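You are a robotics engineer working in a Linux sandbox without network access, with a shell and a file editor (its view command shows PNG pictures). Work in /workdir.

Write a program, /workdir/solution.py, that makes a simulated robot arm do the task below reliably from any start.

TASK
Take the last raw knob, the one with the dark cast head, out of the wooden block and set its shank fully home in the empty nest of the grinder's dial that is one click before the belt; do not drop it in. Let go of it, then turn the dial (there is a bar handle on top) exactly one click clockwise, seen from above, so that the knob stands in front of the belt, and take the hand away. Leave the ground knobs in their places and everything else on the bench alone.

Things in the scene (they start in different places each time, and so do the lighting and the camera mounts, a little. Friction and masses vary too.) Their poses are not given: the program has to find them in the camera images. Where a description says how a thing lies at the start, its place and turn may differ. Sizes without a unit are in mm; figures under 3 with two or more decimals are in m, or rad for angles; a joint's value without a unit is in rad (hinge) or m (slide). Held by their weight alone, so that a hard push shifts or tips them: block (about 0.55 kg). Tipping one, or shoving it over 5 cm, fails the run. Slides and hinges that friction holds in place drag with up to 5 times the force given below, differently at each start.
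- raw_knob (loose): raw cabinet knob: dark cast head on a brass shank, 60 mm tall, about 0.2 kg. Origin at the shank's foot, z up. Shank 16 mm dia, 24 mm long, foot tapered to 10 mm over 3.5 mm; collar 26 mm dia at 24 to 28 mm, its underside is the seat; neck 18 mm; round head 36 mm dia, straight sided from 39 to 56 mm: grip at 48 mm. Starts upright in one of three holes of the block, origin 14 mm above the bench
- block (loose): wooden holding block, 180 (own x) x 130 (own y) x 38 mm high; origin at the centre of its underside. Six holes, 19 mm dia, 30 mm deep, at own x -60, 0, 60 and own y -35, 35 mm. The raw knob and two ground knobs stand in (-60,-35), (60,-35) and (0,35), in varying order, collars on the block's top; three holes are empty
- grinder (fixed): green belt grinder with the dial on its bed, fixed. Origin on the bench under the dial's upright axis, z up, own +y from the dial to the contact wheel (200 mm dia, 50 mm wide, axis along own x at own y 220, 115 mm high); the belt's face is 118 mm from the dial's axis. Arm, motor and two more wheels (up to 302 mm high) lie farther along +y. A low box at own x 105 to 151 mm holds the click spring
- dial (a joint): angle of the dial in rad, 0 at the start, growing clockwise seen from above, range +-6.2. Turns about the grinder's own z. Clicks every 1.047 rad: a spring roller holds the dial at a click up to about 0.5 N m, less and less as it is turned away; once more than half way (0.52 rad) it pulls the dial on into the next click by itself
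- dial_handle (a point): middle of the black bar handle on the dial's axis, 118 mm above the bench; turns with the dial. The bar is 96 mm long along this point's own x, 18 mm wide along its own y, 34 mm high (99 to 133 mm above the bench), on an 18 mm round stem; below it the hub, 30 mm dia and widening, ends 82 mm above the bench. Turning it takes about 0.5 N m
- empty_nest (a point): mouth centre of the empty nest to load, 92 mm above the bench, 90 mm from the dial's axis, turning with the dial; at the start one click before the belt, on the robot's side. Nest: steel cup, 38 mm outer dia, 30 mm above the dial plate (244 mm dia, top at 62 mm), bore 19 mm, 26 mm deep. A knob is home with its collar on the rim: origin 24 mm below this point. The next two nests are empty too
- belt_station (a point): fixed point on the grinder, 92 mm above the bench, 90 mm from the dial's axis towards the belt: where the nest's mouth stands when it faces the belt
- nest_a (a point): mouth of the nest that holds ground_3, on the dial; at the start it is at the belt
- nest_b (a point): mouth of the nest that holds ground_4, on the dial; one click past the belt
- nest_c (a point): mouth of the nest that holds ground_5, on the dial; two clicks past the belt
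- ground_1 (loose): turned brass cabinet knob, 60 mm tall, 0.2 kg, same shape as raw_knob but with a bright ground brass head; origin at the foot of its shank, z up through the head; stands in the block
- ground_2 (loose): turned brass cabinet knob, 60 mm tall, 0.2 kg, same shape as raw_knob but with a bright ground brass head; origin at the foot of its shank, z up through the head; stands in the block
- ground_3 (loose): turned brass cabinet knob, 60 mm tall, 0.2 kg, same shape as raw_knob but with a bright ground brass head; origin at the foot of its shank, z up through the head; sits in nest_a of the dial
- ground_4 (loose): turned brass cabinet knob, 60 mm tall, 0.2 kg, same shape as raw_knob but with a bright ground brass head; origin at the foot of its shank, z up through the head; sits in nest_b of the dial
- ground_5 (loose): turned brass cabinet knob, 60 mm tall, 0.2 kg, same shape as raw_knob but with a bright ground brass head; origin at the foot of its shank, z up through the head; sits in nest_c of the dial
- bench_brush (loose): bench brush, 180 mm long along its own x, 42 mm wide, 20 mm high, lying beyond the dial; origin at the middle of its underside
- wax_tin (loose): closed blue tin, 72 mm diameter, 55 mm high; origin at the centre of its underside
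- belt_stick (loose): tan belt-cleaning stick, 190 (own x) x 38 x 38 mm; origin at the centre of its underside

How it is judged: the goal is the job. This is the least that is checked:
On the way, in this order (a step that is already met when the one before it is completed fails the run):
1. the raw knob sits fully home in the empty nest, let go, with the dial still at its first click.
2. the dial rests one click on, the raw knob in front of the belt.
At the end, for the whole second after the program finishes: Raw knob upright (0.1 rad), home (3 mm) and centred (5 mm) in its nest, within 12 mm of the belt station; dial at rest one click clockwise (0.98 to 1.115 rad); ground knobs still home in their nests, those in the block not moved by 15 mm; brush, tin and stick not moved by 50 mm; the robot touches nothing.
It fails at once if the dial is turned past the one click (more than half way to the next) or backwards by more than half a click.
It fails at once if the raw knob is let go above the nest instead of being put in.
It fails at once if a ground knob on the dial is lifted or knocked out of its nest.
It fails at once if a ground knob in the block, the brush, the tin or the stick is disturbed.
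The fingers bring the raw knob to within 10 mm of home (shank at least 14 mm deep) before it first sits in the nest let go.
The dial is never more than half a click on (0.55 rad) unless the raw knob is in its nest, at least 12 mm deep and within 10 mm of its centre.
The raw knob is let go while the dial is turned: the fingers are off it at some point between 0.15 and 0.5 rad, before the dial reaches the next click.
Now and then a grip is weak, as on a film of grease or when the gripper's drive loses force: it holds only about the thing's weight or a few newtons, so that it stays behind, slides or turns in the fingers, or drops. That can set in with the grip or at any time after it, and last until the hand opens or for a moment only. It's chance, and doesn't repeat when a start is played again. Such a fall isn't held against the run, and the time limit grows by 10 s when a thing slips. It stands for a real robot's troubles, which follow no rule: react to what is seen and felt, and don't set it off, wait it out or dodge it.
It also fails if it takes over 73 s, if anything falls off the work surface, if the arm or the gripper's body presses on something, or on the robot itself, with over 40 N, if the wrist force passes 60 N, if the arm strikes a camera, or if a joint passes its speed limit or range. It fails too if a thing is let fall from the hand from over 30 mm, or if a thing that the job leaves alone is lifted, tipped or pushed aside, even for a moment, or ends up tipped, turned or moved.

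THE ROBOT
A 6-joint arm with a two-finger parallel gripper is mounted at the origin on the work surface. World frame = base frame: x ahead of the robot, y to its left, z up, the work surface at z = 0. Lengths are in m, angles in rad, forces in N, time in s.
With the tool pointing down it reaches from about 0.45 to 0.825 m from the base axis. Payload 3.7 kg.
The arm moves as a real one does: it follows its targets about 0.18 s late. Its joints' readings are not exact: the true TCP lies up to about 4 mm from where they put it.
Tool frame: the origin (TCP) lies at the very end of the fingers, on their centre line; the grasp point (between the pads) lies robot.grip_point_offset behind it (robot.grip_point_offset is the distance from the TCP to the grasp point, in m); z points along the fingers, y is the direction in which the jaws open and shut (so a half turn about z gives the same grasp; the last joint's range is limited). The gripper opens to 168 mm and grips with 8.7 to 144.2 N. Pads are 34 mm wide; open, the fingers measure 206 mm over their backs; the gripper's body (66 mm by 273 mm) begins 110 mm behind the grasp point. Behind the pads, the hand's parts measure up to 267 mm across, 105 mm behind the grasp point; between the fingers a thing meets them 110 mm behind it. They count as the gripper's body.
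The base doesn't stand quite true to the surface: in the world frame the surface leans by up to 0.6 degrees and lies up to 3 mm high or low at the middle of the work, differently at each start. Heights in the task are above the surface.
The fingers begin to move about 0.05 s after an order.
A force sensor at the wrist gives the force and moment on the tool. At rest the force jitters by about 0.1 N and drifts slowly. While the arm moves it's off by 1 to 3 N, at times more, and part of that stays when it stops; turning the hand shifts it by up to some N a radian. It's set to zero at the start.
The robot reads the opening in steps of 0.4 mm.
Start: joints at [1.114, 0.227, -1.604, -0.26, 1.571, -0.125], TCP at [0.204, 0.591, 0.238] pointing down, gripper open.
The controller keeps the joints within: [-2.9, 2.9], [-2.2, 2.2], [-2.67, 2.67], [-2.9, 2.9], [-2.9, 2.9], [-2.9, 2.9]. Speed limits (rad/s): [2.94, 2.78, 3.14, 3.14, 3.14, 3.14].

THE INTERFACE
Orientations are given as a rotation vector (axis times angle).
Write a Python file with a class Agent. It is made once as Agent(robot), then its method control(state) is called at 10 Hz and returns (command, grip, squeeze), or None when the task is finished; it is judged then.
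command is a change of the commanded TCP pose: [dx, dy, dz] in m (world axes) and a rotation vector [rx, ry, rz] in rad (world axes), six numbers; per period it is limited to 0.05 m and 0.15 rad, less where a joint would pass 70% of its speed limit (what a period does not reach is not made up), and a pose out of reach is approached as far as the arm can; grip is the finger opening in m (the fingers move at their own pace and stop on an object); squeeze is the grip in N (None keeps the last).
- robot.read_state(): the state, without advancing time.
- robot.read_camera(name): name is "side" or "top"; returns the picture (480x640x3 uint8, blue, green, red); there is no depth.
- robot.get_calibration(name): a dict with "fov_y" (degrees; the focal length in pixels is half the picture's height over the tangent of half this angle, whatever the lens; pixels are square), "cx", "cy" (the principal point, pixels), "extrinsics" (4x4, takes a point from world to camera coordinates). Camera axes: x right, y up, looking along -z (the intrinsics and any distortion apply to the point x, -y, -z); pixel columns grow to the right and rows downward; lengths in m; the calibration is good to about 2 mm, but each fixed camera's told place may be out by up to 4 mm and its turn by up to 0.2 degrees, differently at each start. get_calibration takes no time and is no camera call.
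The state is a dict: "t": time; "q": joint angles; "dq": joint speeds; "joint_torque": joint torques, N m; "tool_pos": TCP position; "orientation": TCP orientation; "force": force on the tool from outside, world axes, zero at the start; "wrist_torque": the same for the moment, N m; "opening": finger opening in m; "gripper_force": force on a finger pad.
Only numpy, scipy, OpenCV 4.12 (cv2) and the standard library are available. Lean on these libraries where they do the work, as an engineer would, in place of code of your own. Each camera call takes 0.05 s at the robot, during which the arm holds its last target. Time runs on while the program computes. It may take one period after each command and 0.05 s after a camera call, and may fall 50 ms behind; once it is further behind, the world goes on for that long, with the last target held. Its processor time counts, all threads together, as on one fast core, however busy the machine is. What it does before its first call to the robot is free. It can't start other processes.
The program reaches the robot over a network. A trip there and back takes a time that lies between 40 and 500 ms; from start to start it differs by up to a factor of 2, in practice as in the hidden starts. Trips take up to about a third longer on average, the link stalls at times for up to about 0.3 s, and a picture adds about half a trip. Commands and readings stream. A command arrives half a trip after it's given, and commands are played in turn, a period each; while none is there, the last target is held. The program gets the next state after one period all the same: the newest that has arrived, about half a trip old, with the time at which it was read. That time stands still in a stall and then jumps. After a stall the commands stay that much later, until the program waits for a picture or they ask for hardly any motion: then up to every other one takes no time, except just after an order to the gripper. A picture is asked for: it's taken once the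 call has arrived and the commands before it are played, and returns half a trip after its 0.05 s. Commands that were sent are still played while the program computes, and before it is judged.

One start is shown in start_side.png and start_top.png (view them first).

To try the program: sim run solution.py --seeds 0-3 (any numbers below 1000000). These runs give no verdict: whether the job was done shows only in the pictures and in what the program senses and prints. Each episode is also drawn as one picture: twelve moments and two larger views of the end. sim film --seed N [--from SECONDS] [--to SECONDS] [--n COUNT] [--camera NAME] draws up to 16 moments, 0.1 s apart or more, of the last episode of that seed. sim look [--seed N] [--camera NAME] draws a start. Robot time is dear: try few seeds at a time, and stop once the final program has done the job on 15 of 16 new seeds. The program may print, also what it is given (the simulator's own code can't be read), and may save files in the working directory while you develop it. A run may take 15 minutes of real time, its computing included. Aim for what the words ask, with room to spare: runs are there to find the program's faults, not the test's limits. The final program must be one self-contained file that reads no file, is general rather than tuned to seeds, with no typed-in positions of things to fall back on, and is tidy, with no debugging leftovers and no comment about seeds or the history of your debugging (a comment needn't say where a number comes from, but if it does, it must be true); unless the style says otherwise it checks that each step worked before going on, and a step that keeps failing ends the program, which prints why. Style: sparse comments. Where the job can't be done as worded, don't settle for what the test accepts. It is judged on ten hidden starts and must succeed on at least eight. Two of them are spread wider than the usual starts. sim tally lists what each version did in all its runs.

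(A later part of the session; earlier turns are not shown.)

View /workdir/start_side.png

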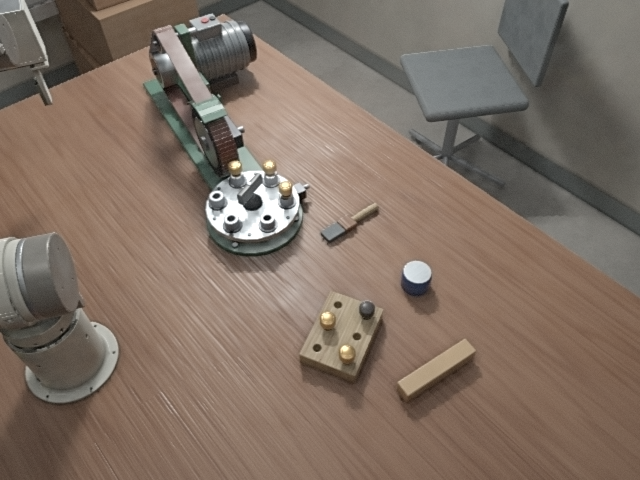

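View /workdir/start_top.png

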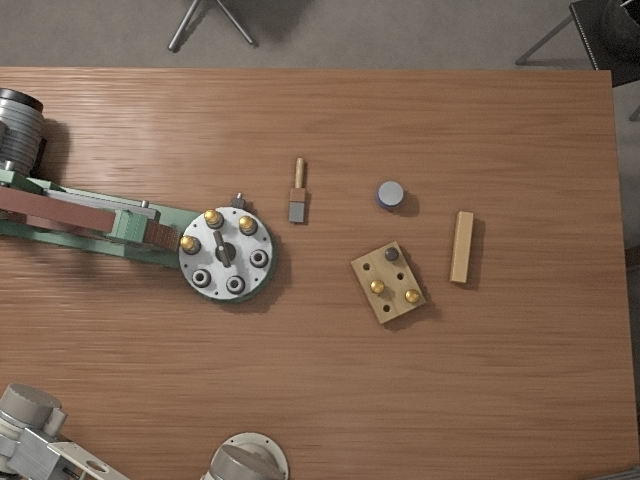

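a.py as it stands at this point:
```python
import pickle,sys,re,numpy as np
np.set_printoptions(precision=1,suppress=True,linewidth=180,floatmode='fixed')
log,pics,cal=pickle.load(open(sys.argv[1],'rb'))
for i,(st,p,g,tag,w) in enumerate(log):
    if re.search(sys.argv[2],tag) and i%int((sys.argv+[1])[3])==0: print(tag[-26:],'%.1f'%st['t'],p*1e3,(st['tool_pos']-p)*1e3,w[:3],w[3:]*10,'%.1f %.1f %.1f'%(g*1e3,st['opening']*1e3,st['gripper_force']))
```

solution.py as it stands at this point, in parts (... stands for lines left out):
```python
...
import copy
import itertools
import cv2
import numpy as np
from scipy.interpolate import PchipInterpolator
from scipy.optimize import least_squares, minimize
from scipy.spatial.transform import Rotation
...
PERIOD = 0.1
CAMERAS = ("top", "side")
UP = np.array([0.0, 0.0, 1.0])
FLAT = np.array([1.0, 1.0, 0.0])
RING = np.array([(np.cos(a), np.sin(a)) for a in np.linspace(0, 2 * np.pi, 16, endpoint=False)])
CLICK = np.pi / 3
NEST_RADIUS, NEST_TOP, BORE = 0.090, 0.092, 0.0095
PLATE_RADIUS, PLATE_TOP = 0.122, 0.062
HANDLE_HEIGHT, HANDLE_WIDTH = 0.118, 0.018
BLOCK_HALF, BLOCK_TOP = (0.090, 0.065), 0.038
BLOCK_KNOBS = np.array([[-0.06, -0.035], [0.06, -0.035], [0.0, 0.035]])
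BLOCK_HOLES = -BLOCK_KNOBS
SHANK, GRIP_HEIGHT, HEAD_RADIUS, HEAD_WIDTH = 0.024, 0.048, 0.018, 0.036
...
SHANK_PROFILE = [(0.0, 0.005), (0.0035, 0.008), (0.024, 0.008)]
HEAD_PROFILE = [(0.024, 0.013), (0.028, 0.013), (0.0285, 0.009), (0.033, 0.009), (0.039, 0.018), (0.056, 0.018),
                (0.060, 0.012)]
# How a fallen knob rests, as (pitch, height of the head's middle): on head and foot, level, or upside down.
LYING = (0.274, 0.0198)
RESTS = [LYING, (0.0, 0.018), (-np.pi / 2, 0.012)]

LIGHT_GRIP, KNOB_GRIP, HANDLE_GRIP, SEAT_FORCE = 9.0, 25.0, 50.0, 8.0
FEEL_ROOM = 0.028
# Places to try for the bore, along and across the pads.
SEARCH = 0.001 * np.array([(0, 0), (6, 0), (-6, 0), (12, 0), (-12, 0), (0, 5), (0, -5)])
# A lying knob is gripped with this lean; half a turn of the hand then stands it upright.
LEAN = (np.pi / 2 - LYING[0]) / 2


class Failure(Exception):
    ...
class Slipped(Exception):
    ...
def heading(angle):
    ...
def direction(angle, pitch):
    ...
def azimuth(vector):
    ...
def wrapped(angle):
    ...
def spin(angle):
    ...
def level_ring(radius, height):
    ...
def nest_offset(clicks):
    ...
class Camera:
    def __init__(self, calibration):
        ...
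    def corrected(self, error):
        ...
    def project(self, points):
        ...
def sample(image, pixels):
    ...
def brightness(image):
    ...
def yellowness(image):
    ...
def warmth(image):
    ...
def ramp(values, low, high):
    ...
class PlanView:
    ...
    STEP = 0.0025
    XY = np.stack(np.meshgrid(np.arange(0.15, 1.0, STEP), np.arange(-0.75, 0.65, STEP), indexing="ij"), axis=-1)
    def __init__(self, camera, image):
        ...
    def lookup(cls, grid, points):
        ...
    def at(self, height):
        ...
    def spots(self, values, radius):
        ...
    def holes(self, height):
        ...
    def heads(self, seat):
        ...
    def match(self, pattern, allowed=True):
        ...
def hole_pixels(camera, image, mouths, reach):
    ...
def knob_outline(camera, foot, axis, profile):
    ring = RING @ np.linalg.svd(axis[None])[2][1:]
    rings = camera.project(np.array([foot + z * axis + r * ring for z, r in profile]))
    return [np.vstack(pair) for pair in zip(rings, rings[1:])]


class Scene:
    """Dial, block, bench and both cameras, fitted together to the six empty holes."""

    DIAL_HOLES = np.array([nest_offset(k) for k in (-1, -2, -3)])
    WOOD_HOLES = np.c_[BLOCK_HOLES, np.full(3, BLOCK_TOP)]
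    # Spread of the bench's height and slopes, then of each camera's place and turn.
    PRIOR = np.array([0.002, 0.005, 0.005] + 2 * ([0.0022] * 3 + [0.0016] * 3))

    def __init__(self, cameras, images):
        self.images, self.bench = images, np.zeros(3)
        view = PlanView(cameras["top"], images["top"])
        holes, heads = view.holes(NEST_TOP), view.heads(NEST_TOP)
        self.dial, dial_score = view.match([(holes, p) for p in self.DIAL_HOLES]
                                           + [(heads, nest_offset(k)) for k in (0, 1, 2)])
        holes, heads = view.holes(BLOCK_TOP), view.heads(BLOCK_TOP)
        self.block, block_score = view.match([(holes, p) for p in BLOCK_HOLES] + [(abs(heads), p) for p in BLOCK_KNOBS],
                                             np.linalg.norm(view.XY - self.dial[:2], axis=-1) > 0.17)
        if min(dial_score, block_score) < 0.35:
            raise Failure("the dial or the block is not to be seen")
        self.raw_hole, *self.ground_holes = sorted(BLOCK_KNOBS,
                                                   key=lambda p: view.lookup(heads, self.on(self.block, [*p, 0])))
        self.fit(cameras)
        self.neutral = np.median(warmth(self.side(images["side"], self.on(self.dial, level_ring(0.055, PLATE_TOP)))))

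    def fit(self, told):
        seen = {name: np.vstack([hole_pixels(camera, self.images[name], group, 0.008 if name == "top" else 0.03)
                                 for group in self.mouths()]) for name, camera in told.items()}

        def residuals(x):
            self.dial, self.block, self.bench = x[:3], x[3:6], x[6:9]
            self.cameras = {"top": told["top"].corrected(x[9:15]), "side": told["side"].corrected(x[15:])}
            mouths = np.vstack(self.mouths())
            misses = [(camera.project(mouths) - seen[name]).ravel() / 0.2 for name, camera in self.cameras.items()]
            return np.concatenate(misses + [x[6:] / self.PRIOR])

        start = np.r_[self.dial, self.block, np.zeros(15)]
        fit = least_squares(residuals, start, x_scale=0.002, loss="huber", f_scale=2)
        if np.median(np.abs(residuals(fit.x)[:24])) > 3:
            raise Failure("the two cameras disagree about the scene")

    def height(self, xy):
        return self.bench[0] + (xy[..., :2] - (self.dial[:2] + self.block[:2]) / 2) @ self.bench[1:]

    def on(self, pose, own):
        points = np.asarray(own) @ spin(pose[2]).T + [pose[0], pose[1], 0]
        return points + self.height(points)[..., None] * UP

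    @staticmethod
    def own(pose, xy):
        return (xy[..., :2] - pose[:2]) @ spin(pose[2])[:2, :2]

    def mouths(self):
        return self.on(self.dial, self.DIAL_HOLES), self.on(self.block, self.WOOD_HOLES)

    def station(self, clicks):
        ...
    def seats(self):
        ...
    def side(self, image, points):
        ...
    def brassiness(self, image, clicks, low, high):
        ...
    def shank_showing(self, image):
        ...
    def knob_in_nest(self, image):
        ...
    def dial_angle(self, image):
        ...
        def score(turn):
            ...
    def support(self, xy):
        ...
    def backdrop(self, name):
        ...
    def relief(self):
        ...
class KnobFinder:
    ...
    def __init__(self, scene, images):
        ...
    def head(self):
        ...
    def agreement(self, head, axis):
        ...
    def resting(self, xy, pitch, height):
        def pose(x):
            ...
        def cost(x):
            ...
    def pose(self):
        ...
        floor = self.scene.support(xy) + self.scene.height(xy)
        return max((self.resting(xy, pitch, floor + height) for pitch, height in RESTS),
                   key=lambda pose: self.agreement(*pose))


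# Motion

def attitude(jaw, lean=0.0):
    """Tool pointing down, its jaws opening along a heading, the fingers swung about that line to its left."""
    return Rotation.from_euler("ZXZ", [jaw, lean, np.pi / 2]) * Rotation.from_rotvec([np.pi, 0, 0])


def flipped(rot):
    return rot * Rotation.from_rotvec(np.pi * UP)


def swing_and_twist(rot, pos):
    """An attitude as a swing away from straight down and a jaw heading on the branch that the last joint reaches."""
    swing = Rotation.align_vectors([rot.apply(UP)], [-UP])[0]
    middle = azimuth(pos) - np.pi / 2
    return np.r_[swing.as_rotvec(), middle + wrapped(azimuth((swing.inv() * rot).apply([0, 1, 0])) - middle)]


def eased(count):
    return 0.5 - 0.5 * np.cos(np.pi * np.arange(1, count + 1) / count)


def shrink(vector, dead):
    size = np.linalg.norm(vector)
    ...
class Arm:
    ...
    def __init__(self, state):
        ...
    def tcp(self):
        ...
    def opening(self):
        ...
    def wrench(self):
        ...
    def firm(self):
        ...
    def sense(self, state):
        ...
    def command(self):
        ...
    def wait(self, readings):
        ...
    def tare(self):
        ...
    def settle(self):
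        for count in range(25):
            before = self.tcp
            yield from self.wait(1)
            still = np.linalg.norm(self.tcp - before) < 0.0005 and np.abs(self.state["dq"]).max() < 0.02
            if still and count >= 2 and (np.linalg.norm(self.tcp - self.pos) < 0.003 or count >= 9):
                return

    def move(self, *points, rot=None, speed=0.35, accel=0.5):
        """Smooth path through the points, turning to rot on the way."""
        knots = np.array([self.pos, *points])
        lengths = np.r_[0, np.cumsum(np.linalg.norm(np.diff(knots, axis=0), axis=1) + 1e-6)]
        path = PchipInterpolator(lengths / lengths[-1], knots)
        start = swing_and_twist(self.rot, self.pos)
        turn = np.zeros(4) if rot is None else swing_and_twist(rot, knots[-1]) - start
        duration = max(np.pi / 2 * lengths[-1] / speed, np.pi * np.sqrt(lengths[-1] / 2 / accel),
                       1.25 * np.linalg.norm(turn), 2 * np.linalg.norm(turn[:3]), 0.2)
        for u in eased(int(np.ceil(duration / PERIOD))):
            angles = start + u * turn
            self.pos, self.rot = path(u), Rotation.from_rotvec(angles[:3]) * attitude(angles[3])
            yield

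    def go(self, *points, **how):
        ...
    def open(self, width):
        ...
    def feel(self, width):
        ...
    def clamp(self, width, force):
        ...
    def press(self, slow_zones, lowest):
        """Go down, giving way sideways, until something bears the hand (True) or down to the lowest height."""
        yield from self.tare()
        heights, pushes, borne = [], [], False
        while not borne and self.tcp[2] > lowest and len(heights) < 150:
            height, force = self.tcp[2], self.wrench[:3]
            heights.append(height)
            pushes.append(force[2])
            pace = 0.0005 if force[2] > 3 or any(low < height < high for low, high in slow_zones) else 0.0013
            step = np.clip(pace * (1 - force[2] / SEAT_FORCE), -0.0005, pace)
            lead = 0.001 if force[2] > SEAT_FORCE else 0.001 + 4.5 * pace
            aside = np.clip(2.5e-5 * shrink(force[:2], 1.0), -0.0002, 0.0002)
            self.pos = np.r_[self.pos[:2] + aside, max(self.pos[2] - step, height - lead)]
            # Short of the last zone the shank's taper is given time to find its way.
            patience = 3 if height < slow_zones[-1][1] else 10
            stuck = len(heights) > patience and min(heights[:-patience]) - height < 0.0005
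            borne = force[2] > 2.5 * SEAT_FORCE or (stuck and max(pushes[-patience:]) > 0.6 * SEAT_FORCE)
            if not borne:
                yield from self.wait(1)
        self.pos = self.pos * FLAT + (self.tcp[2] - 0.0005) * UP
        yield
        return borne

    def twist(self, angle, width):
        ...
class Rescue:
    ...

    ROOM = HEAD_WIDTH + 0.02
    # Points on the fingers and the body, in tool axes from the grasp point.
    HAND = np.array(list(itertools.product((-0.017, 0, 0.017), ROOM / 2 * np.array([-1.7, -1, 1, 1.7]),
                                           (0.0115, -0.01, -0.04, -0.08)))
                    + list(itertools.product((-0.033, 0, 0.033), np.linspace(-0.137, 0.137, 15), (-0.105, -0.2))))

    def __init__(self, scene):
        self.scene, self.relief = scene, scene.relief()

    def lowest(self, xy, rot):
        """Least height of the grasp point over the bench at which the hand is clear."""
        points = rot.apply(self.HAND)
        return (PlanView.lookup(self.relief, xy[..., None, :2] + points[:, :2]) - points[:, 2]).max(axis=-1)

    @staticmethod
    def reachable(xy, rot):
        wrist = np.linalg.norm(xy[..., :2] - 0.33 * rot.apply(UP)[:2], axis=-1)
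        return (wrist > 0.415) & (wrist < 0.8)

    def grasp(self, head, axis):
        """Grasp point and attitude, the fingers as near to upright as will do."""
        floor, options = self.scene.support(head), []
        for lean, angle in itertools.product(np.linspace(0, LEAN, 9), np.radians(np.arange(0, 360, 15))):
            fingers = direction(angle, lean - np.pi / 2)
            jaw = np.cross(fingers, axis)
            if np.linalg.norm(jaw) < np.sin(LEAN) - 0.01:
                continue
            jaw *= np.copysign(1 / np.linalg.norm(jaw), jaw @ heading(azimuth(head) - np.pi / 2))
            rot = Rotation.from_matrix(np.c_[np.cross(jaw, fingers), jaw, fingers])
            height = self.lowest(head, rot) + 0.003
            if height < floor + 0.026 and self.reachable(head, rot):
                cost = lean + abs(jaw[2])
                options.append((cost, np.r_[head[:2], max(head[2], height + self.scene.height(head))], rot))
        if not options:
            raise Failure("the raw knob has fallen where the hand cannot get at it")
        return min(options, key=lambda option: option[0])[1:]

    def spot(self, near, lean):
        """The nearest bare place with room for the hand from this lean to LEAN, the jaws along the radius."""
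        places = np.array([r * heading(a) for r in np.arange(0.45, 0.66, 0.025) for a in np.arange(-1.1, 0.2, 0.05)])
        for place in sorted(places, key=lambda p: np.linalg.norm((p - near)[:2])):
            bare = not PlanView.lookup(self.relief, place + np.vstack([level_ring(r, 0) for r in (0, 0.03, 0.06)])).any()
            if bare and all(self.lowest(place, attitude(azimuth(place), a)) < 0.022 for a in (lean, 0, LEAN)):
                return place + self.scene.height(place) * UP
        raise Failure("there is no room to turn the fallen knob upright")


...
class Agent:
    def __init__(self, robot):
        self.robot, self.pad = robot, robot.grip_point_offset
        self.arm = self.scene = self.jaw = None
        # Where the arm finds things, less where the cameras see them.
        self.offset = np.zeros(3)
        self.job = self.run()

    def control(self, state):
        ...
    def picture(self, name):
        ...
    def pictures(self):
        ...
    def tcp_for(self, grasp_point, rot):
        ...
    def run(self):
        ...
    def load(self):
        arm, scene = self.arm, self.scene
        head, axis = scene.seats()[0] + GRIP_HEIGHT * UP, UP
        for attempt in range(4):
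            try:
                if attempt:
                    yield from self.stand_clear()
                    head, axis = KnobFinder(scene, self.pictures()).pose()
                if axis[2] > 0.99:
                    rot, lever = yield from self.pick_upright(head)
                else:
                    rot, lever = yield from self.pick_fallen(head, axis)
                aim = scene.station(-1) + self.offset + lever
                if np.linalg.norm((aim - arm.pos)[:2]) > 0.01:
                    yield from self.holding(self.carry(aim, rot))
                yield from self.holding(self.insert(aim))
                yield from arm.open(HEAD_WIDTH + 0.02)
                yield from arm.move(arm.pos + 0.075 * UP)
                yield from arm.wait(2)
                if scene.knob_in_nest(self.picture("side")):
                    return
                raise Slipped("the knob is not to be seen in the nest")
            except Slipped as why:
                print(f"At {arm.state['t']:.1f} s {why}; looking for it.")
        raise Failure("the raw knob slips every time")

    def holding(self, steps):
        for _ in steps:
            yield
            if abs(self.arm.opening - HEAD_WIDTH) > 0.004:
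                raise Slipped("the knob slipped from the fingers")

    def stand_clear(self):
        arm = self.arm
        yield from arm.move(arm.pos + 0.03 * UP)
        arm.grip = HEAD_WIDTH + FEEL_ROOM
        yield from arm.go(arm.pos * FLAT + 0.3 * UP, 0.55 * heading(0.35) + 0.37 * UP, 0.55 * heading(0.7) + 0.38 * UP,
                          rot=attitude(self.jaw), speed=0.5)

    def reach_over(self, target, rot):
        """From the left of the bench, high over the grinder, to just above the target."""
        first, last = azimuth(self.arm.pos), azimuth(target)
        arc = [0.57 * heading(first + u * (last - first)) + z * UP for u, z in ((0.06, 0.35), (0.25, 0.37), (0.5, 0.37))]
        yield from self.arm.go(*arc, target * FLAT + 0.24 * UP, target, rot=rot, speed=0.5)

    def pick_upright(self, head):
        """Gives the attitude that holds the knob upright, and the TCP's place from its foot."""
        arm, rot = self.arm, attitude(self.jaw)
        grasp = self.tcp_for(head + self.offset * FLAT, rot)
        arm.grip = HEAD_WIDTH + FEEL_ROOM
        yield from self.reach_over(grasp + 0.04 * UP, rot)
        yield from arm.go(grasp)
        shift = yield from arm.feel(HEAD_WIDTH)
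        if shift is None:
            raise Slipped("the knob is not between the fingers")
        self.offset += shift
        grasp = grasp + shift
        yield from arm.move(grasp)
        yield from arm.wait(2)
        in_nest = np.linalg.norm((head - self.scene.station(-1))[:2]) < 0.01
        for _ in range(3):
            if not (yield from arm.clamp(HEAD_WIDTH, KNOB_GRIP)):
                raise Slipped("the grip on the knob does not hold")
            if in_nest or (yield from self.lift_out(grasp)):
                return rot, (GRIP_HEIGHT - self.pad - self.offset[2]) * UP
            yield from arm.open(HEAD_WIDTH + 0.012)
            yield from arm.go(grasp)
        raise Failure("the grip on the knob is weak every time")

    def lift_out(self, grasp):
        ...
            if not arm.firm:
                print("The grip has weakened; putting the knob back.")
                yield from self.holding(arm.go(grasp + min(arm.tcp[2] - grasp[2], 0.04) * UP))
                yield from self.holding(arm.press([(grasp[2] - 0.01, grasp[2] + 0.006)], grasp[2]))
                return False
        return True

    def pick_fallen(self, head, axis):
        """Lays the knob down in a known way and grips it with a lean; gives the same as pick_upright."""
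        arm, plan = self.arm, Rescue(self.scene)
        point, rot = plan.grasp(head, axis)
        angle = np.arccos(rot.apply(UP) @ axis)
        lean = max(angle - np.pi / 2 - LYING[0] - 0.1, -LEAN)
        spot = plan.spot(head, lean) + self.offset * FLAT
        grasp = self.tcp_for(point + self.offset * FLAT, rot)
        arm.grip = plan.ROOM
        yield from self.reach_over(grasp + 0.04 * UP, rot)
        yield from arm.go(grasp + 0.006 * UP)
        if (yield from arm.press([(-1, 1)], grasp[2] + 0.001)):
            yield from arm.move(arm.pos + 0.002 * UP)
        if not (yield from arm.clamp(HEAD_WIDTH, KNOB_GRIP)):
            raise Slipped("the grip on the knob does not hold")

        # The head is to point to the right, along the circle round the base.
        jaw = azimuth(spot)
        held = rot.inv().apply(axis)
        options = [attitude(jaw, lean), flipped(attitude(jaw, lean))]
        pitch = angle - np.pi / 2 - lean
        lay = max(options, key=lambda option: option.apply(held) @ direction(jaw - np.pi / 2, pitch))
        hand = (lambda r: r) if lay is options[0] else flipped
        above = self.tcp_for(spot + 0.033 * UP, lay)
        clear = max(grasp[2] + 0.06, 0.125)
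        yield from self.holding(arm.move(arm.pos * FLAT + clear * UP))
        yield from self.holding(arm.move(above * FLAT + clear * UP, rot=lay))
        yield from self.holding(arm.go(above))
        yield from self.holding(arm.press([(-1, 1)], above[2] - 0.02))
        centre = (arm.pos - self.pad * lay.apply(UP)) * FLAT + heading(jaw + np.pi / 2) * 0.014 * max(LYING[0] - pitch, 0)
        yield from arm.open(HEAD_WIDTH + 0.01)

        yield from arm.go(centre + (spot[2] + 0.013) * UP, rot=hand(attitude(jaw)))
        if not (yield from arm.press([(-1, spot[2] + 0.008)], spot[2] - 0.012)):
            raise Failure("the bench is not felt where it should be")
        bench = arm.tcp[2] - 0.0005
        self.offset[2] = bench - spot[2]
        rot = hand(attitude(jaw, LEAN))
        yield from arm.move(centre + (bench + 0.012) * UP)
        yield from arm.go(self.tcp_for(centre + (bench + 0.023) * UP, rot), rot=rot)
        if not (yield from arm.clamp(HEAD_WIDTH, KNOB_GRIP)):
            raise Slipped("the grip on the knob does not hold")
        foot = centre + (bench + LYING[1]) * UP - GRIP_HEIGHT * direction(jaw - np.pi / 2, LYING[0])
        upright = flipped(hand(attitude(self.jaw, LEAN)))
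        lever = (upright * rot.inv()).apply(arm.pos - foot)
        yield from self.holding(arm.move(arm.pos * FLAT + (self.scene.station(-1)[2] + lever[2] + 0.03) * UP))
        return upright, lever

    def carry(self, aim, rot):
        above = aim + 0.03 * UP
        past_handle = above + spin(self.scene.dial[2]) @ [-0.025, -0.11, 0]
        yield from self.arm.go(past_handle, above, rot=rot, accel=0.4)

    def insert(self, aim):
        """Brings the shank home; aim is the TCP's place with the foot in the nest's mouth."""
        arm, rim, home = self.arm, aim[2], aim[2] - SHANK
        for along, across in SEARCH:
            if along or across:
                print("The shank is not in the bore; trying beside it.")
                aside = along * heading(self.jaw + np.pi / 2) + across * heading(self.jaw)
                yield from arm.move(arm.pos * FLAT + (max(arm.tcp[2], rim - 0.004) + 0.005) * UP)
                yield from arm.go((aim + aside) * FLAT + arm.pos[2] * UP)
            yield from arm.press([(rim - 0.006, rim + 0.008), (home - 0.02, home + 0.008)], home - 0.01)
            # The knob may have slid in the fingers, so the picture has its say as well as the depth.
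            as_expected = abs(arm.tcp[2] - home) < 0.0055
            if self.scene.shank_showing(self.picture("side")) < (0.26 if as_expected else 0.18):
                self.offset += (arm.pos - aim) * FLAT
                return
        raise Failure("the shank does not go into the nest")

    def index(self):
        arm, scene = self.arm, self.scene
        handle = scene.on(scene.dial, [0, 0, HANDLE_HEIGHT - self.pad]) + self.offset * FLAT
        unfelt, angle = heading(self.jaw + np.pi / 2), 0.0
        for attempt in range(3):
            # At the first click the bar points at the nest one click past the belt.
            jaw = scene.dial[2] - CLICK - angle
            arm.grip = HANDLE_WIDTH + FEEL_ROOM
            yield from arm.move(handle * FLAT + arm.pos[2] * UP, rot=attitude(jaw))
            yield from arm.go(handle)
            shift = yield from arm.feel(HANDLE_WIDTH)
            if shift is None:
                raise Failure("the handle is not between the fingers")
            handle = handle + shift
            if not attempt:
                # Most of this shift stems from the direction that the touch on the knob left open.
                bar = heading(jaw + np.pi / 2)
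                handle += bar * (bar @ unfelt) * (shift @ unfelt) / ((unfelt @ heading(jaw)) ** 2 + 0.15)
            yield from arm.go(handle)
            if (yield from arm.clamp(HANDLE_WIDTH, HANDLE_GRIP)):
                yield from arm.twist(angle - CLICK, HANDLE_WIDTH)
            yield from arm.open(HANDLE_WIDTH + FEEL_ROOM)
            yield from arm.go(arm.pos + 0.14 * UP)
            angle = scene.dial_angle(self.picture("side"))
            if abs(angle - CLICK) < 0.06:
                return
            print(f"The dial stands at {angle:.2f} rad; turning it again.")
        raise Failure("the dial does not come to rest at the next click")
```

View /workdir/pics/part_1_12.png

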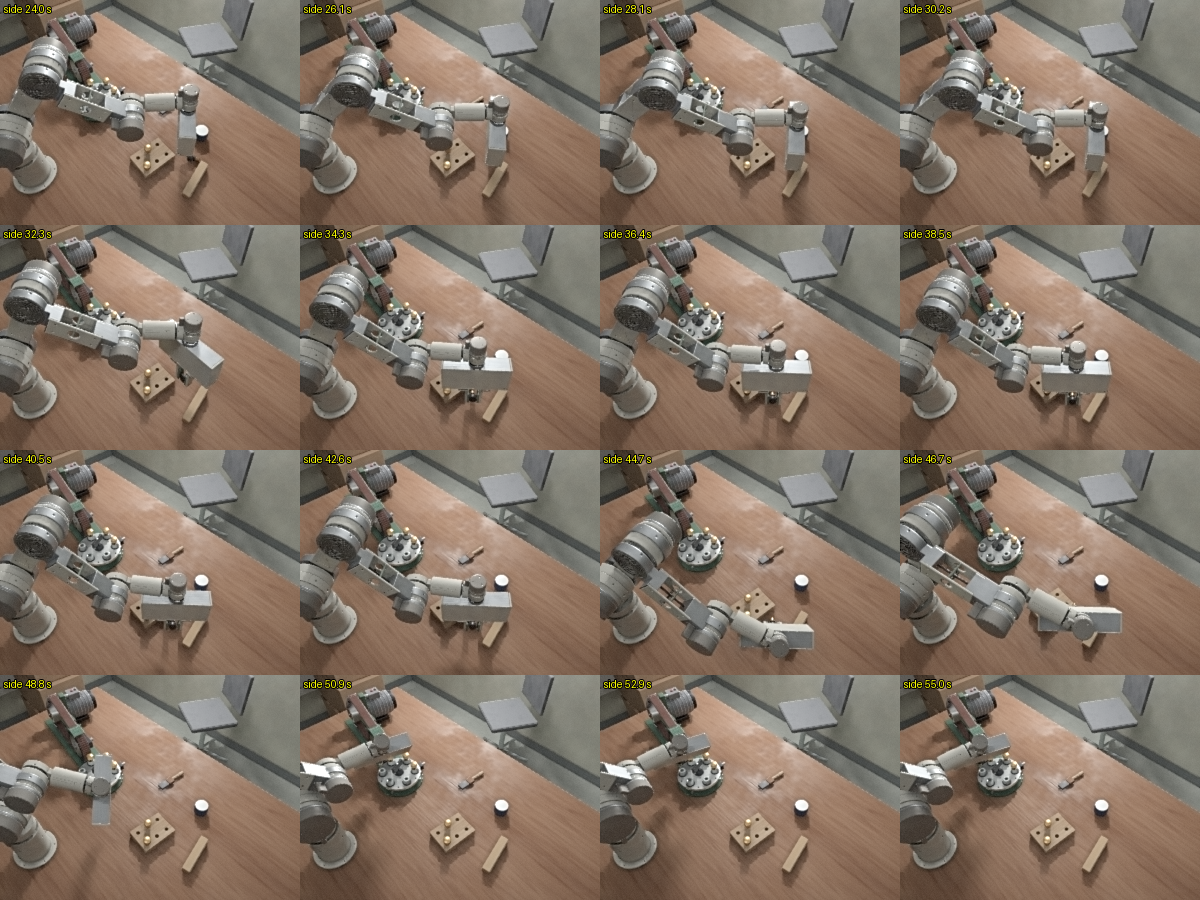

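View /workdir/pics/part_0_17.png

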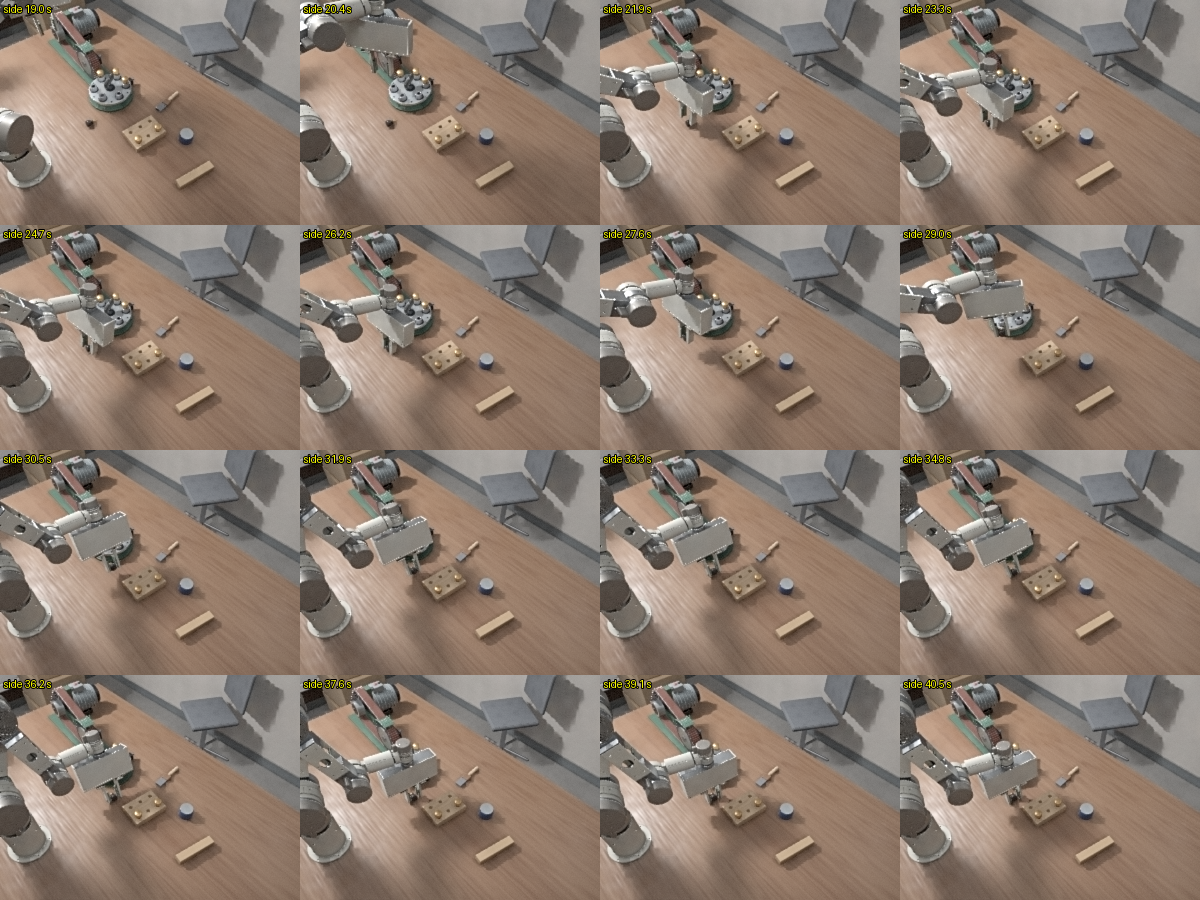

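```bash
cd /workdir; cat > k.py <<'E'
import pickle,glob,numpy as np
from scipy.optimize import least_squares
from scipy.spatial.transform import Rotation as R
S=[l[0] for f in glob.glob('d/r_*') for l in pickle.load(open(f,'rb'))[0][::3]]
Q=np.array([s['q'] for s in S]);P=np.array([s['tool_pos'] for s in S]);Z=R.from_rotvec([s['orientation'] for s in S]).apply([0,0,1])
def elbow(P,Z,x):
    L,d,t,r0,h,a,b=x
    W=P-L*Z; r=np.sqrt(W[:,0]**2+W[:,1]**2-t*t); q1=np.arctan2(W[:,1],W[:,0])-np.arctan2(t,r)
    zr=Z[:,0]*np.cos(q1)+Z[:,1]*np.sin(q1); n=np.hypot(zr,Z[:,2])
    r4=r+d*Z[:,2]/n-r0; z4=W[:,2]-d*zr/n-h
    return -np.arccos(np.clip((r4**2+z4**2-a*a-b*b)/(2*a*b),-1,1)),q1,np.hypot(r4,z4)
def res(x):
    e,q1,_=elbow(P,Z,x); return np.r_[e-Q[:,2],q1-Q[:,0],(x[5]-.335)*100]
f=least_squares(res,[.33,.2,.078,.03,.33,.335,.326]);print(f.x.round(4),np.abs(f.fun).max())
e,_,D=elbow(P,Z,f.x);print(e.min(),D.min(),D.max())
E
python3 k.py; python3 a.py d/r_565_*.pkl 'pick_fallen/(holding/)?press' 2 | tail -42 | cut -c1-150
```

```text
[ 0.3134  0.2301  0.078  -0.      0.3096  0.335   0.3254] 4.1254178811733766e-05
-2.6717280709203117 0.15400753315478552 0.5416988893445815
Traceback (most recent call last):
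  File "/workdir/a.py", line 3, in <module>
    log,pics,cal=pickle.load(open(sys.argv[1],'rb'))
                             ~~~~^^^^^^^^^^^^^^^^^^
FileNotFoundError: [Errno 2] No such file or directory: 'd/r_565_*.pkl'
```

```bash
cd /workdir; python3 - <<'E'
s=open('solution.py').read()
def rep(a,b,n=1):
    global s
    assert s.count(a)==n,(a,s.count(a)); s=s.replace(a,b)
def between(a,b,new):
    global s
    i=s.index(a);j=s.index(b,i);s=s[:i]+new+s[j:]
rep('''def eased(count):''','''def reachable(tcp, rot):
    """Whether the elbow has room to bend as far as this pose needs."""
    fingers = rot.apply(UP)
    wrist = tcp - HAND_LENGTH * fingers
    radius = np.sqrt(max(wrist[:2] @ wrist[:2] - SIDE_OFFSET ** 2, 0))
    tilt = np.arctan2(fingers @ heading(azimuth(wrist) - np.arctan2(SIDE_OFFSET, radius)), -fingers[2])
    span = np.hypot(radius - WRIST_LINK * np.cos(tilt), wrist[2] - WRIST_LINK * np.sin(tilt) - SHOULDER_HEIGHT)
    return 0.162 < span < 0.63


def eased(count):''')
rep('''FEEL_ROOM = 0.028
''','''FEEL_ROOM, TIP_ROOM = 0.028, 0.007
HAND_LENGTH, WRIST_LINK, SIDE_OFFSET, SHOULDER_HEIGHT = 0.313, 0.230, 0.078, 0.310
''')
rep('''        duration = max(np.pi / 2 * lengths[-1] / speed, np.pi * np.sqrt(lengths[-1] / 2 / accel),
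''','''        peak = np.linalg.norm(np.diff(path(eased(40)), axis=0), axis=1).max() * 40
        duration = max(peak / speed, np.pi * np.sqrt(lengths[-1] / 2 / accel),
''')
rep("rot=None, speed=0.35,","rot=None, speed=0.44,")
rep(", speed=0.5)",")",2)
between("    @staticmethod\n    def reachable","    def grasp(","")
rep("def __init__(self, scene):\n        self.scene, self.relief = scene, scene.relief()","def __init__(self, scene, pad):\n        self.scene, self.pad, self.relief = scene, pad, scene.relief()")
rep('''    def lowest(self, xy, rot):
        """Least height of the grasp point over the bench at which the hand is clear."""
        points = rot.apply(self.HAND)
        return (PlanView.lookup(self.relief, xy[..., None, :2] + points[:, :2]) - points[:, 2]).max(axis=-1)
''','''    def lowest(self, place, rot):
        """Least height of the grasp point over the bench that leaves the hand room."""
        points = rot.apply(self.HAND)
        return (PlanView.lookup(self.relief, place + points) - points[:, 2]).max() + TIP_ROOM

    def feasible(self, place, rot):
        return (self.lowest(place, rot) < self.scene.support(place) + 0.03
                and reachable(place + self.pad * rot.apply(UP), rot))
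''')
rep("floor, options = self.scene.support(head), []","options = []")
between("            height = self.lowest(head, rot) + 0.003","        if not options",'''            if self.feasible(head, rot):
                height = max(head[2], self.lowest(head, rot) + self.scene.height(head))
                options.append((lean + abs(jaw[2]) + 0.2 * fingers @ axis, head * FLAT + height * UP, rot))
''')
rep("self.lowest(place, attitude(azimuth(place), a)) < 0.022 for","self.feasible(place + 0.025 * UP, attitude(azimuth(place), a)) for")
rep("Rescue(self.scene)","Rescue(self.scene, self.pad)")
rep("(GRIP_HEIGHT - self.pad - self.offset[2]) * UP","(GRIP_HEIGHT - self.pad) * UP")
s=s.replace("self.offset * FLAT","self.offset")
between("    def pick_fallen","    def carry",'''    def pick_fallen(self, head, axis):
        """Lays the knob down in a known way and grips it with a lean; gives the same as pick_upright."""
        arm, plan = self.arm, Rescue(self.scene, self.pad)
        point, rot = plan.grasp(head, axis)
        held_head, held_axis = rot.inv().apply([head - point, axis])
        angle = np.arccos(held_axis[2])
        lean = max(angle - np.pi / 2 - LYING[0] - 0.1, -LEAN)
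        pitch = angle - np.pi / 2 - lean
        spot = plan.spot(head, lean)
        grasp = self.tcp_for(point + self.offset, rot)
        arm.grip = plan.ROOM
        yield from self.reach_over(grasp + 0.05 * UP, rot)
        yield from arm.go(grasp, accel=0.3)
        yield from self.take_knob()

        # The knob is laid foot first, its head to the right along the circle round the base.
        jaw = azimuth(spot)
        headward = heading(jaw - np.pi / 2)
        flip = attitude(jaw, lean).apply(held_axis) @ direction(jaw - np.pi / 2, pitch) < 0.99
        lay = attitude(jaw, lean, flip)
        head = lay.apply(held_head)
        below = max(r * np.cos(pitch) + (GRIP_HEIGHT - z) * np.sin(pitch) for z, r in SHANK_PROFILE + HEAD_PROFILE)
        down = self.tcp_for(spot + self.offset + max(below - head[2] + 0.001, plan.lowest(spot, lay)) * UP, lay)
        clear = max(grasp[2] + 0.07, 0.125)
        yield from self.holding(arm.move(grasp * FLAT + clear * UP))
        yield from self.holding(arm.move(down * FLAT + clear * UP, rot=lay))
        yield from self.holding(arm.go(down + 0.008 * UP))
        yield from self.holding(arm.go(down, speed=0.015))
        yield from arm.open(HEAD_WIDTH + 0.01)

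        toppled = 0.014 * max(LYING[0] - pitch, 0)
        centre = spot + self.offset + (head @ headward - toppled) * headward
        rot = attitude(jaw, LEAN, flip)
        grasp = self.tcp_for(centre + plan.lowest(spot, rot) * UP, rot)
        yield from arm.move(grasp + 0.003 * UP, rot=rot)
        yield from arm.go(grasp)
        yield from self.take_knob()
        foot = centre + LYING[1] * UP - GRIP_HEIGHT * direction(jaw - np.pi / 2, LYING[0])
        mouth = self.scene.station(-1) + self.offset
        for turn in np.arange(self.jaw, self.scene.dial[2] + 0.6, 0.05):
            upright = attitude(turn, LEAN, not flip)
            lever = (upright * rot.inv()).apply(grasp - foot)
            if all(reachable(mouth + lever + z * UP, upright) for z in (-SHANK, 0.03)):
                yield from self.holding(arm.move(grasp * FLAT + (mouth[2] + lever[2] + 0.03) * UP))
                return upright, lever
        raise Failure("the leaning hand cannot reach the nest")

''')
rep('''            if not (yield from arm.clamp(HEAD_WIDTH, KNOB_GRIP)):
                raise Slipped("the grip on the knob does not hold")
''','''            yield from self.take_knob()
''')
rep('''    def stand_clear(self):''','''    def take_knob(self):
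        if not (yield from self.arm.clamp(HEAD_WIDTH, KNOB_GRIP)):
            raise Slipped("the grip on the knob does not hold")

    def stand_clear(self):''')
between("def attitude(","def swing_and_twist",'''def attitude(jaw, lean=0.0, flip=False):
    """Tool pointing down, its jaws opening along a heading, the fingers swung about that line to its left."""
    return Rotation.from_euler("ZXZ", [jaw, lean, np.pi * (0.5 + flip)]) * Rotation.from_rotvec([np.pi, 0, 0])


''')
between("    def insert(","    def index",'''    def insert(self, aim):
        """Brings the shank home; aim is the TCP's place with the foot in the nest's mouth."""
        arm, rim, home = self.arm, aim[2], aim[2] - SHANK
        leaning = arm.rot.apply(UP)[2] > -0.95
        doubt = 0.013 if leaning else 0.008
        zones = [(rim - doubt, rim + doubt), (home - 0.03, home + doubt)]
        jaw = azimuth(arm.rot.apply([0, 1, 0]))
        for along, across in SEARCH:
            if along or across:
                print("The shank is not in the bore; trying beside it.")
                aside = along * heading(jaw + np.pi / 2) + across * heading(jaw)
                yield from arm.move(arm.pos * FLAT + (max(arm.tcp[2], rim - 0.004) + 0.004) * UP)
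                yield from arm.go((aim + aside) * FLAT + arm.pos[2] * UP)
            yield from arm.press(zones, home - doubt)
            miss = abs(arm.tcp[2] - home)
            if leaning:
                # A leaning hand hides the knob from the cameras.
                seated = miss < 0.011
            else:
                # The knob may have slid in the fingers, so the picture has its say as well as the depth.
                seated = self.scene.shank_showing(self.picture("side")) < (0.26 if miss < 0.0055 else 0.18)
            if seated:
                if not leaning:
                    self.offset += (arm.pos - aim) * FLAT
                return
        raise Failure("the shank does not go into the nest")

    def hover_over_handle(self, jaw):
        arm = self.arm
        arm.grip = HANDLE_WIDTH + FEEL_ROOM
        yield from arm.go(self.scene.on(self.scene.dial, [0, 0, 0.18]) + self.offset, rot=attitude(jaw))

''')
rep('''                yield from arm.move(arm.pos + 0.075 * UP)
                yield from arm.wait(2)
''','''                yield from arm.move(arm.pos + 0.075 * UP)
                yield from self.hover_over_handle(scene.dial[2] - CLICK)
''')
rep('''            arm.grip = HANDLE_WIDTH + FEEL_ROOM
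            yield from arm.move(handle * FLAT + arm.pos[2] * UP, rot=attitude(jaw))
''','''            if attempt:
                yield from self.hover_over_handle(jaw)
''')
rep("if np.linalg.norm((aim - arm.pos)[:2]) > 0.01:","if np.linalg.norm((aim - arm.pos)[:2]) > 0.02:")
rep("self.reach_over(grasp + 0.04 * UP, rot)","self.reach_over(grasp + 0.05 * UP, rot)")
rep("until something bears the hand (True) or down to the lowest height","until something bears the hand or down to the lowest height")
rep("        yield\n        return borne\n","        yield\n")
open('solution.py','w').write(s)
E
cat > c6.py <<'E'
import pickle,glob
from solution import *
np.set_printoptions(precision=3,suppress=True)
for f in sorted(glob.glob('d/r_*')+glob.glob('drops/r_*')):
    log,pics,cal=pickle.load(open(f,'rb'))
    sc=Scene({n:Camera(cal[n]) for n in cal},{n:im.astype(np.float32) for _,n,_,im in pics[:2]})
    c,u=KnobFinder(sc,{n:im.astype(np.float32) for _,n,_,im in pics[2:4]}).pose();P=Rescue(sc,.0115)
    m=sc.station(-1)
    print(f,c,u,[round(t-sc.dial[2],2) for t in np.arange(-.4,.9,.05) if all(reachable(m+[0,0,.038+z],attitude(t,LEAN)) for z in(-.024,.03))][:1])
    if u[2]<.99:
      try:
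        pt,rot=P.grasp(c,u); ang=np.arccos(rot.apply(UP)@u); lean=max(ang-np.pi/2-LYING[0]-.1,-LEAN)
        print('  ',pt,rot.apply(UP),rot.apply([0,1,0]),round(lean,2),round(ang-np.pi/2-lean,2),P.spot(c,lean))
      except Failure as e: print('  ',e)
E
python3 c6.py
```

```text
d/r_488_17828.pkl [ 0.587 -0.458  0.022] [-0.609  0.746  0.271] [np.float64(0.04)]
   [ 0.587 -0.458  0.022] [ 0. -0. -1.] [-0.774 -0.633  0.   ] -0.1 0.37 [ 0.453 -0.466  0.002]
d/r_500_17834.pkl [0.37  0.01  0.018] [ 0.167 -0.986  0.   ] [np.float64(-0.04)]
   the raw knob has fallen where the hand cannot get at it
d/r_624_17833.pkl [0.484 0.027 0.011] [ 0.  0. -1.] [np.float64(-0.2)]
   the raw knob has fallen where the hand cannot get at it
drops/r_488_12242.pkl [ 0.606 -0.445  0.022] [-0.718  0.641  0.271] [np.float64(0.04)]
   [ 0.606 -0.445  0.022] [ 0. -0. -1.] [-0.666 -0.746  0.   ] -0.1 0.37 [ 0.453 -0.466  0.002]
drops/r_500_12239.pkl [0.339 0.008 0.018] [-0.246  0.969  0.   ] [np.float64(-0.04)]
   [0.339 0.008 0.028] [-0.17   0.17  -0.971] [-0.962 -0.244  0.126] -0.58 0.37 [ 0.441 -0.089 -0.   ]
drops/r_565_13507.pkl [0.364 0.161 0.021] [-0.711  0.649  0.271] [np.float64(-0.34)]
   [0.364 0.161 0.021] [-0.057  0.057 -0.997] [-0.675 -0.738 -0.004] -0.18 0.37 [ 0.445 -0.067  0.   ]
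drops/r_624_12238.pkl [ 0.459 -0.02   0.011] [ 0.  0. -1.] [np.float64(-0.2)]
   [ 0.459 -0.02   0.026] [ 0.583  0.156 -0.797] [ 0.259 -0.966 -0.   ] -0.65 -0.27 [ 0.436 -0.111 -0.001]
drops/r_630_12241.pkl [ 0.582 -0.258  0.062] [0. 0. 1.] [np.float64(-0.56)]
drops/r_635_13318.pkl [ 0.476 -0.413  0.064] [0. 0. 1.] [np.float64(-0.33)]
```

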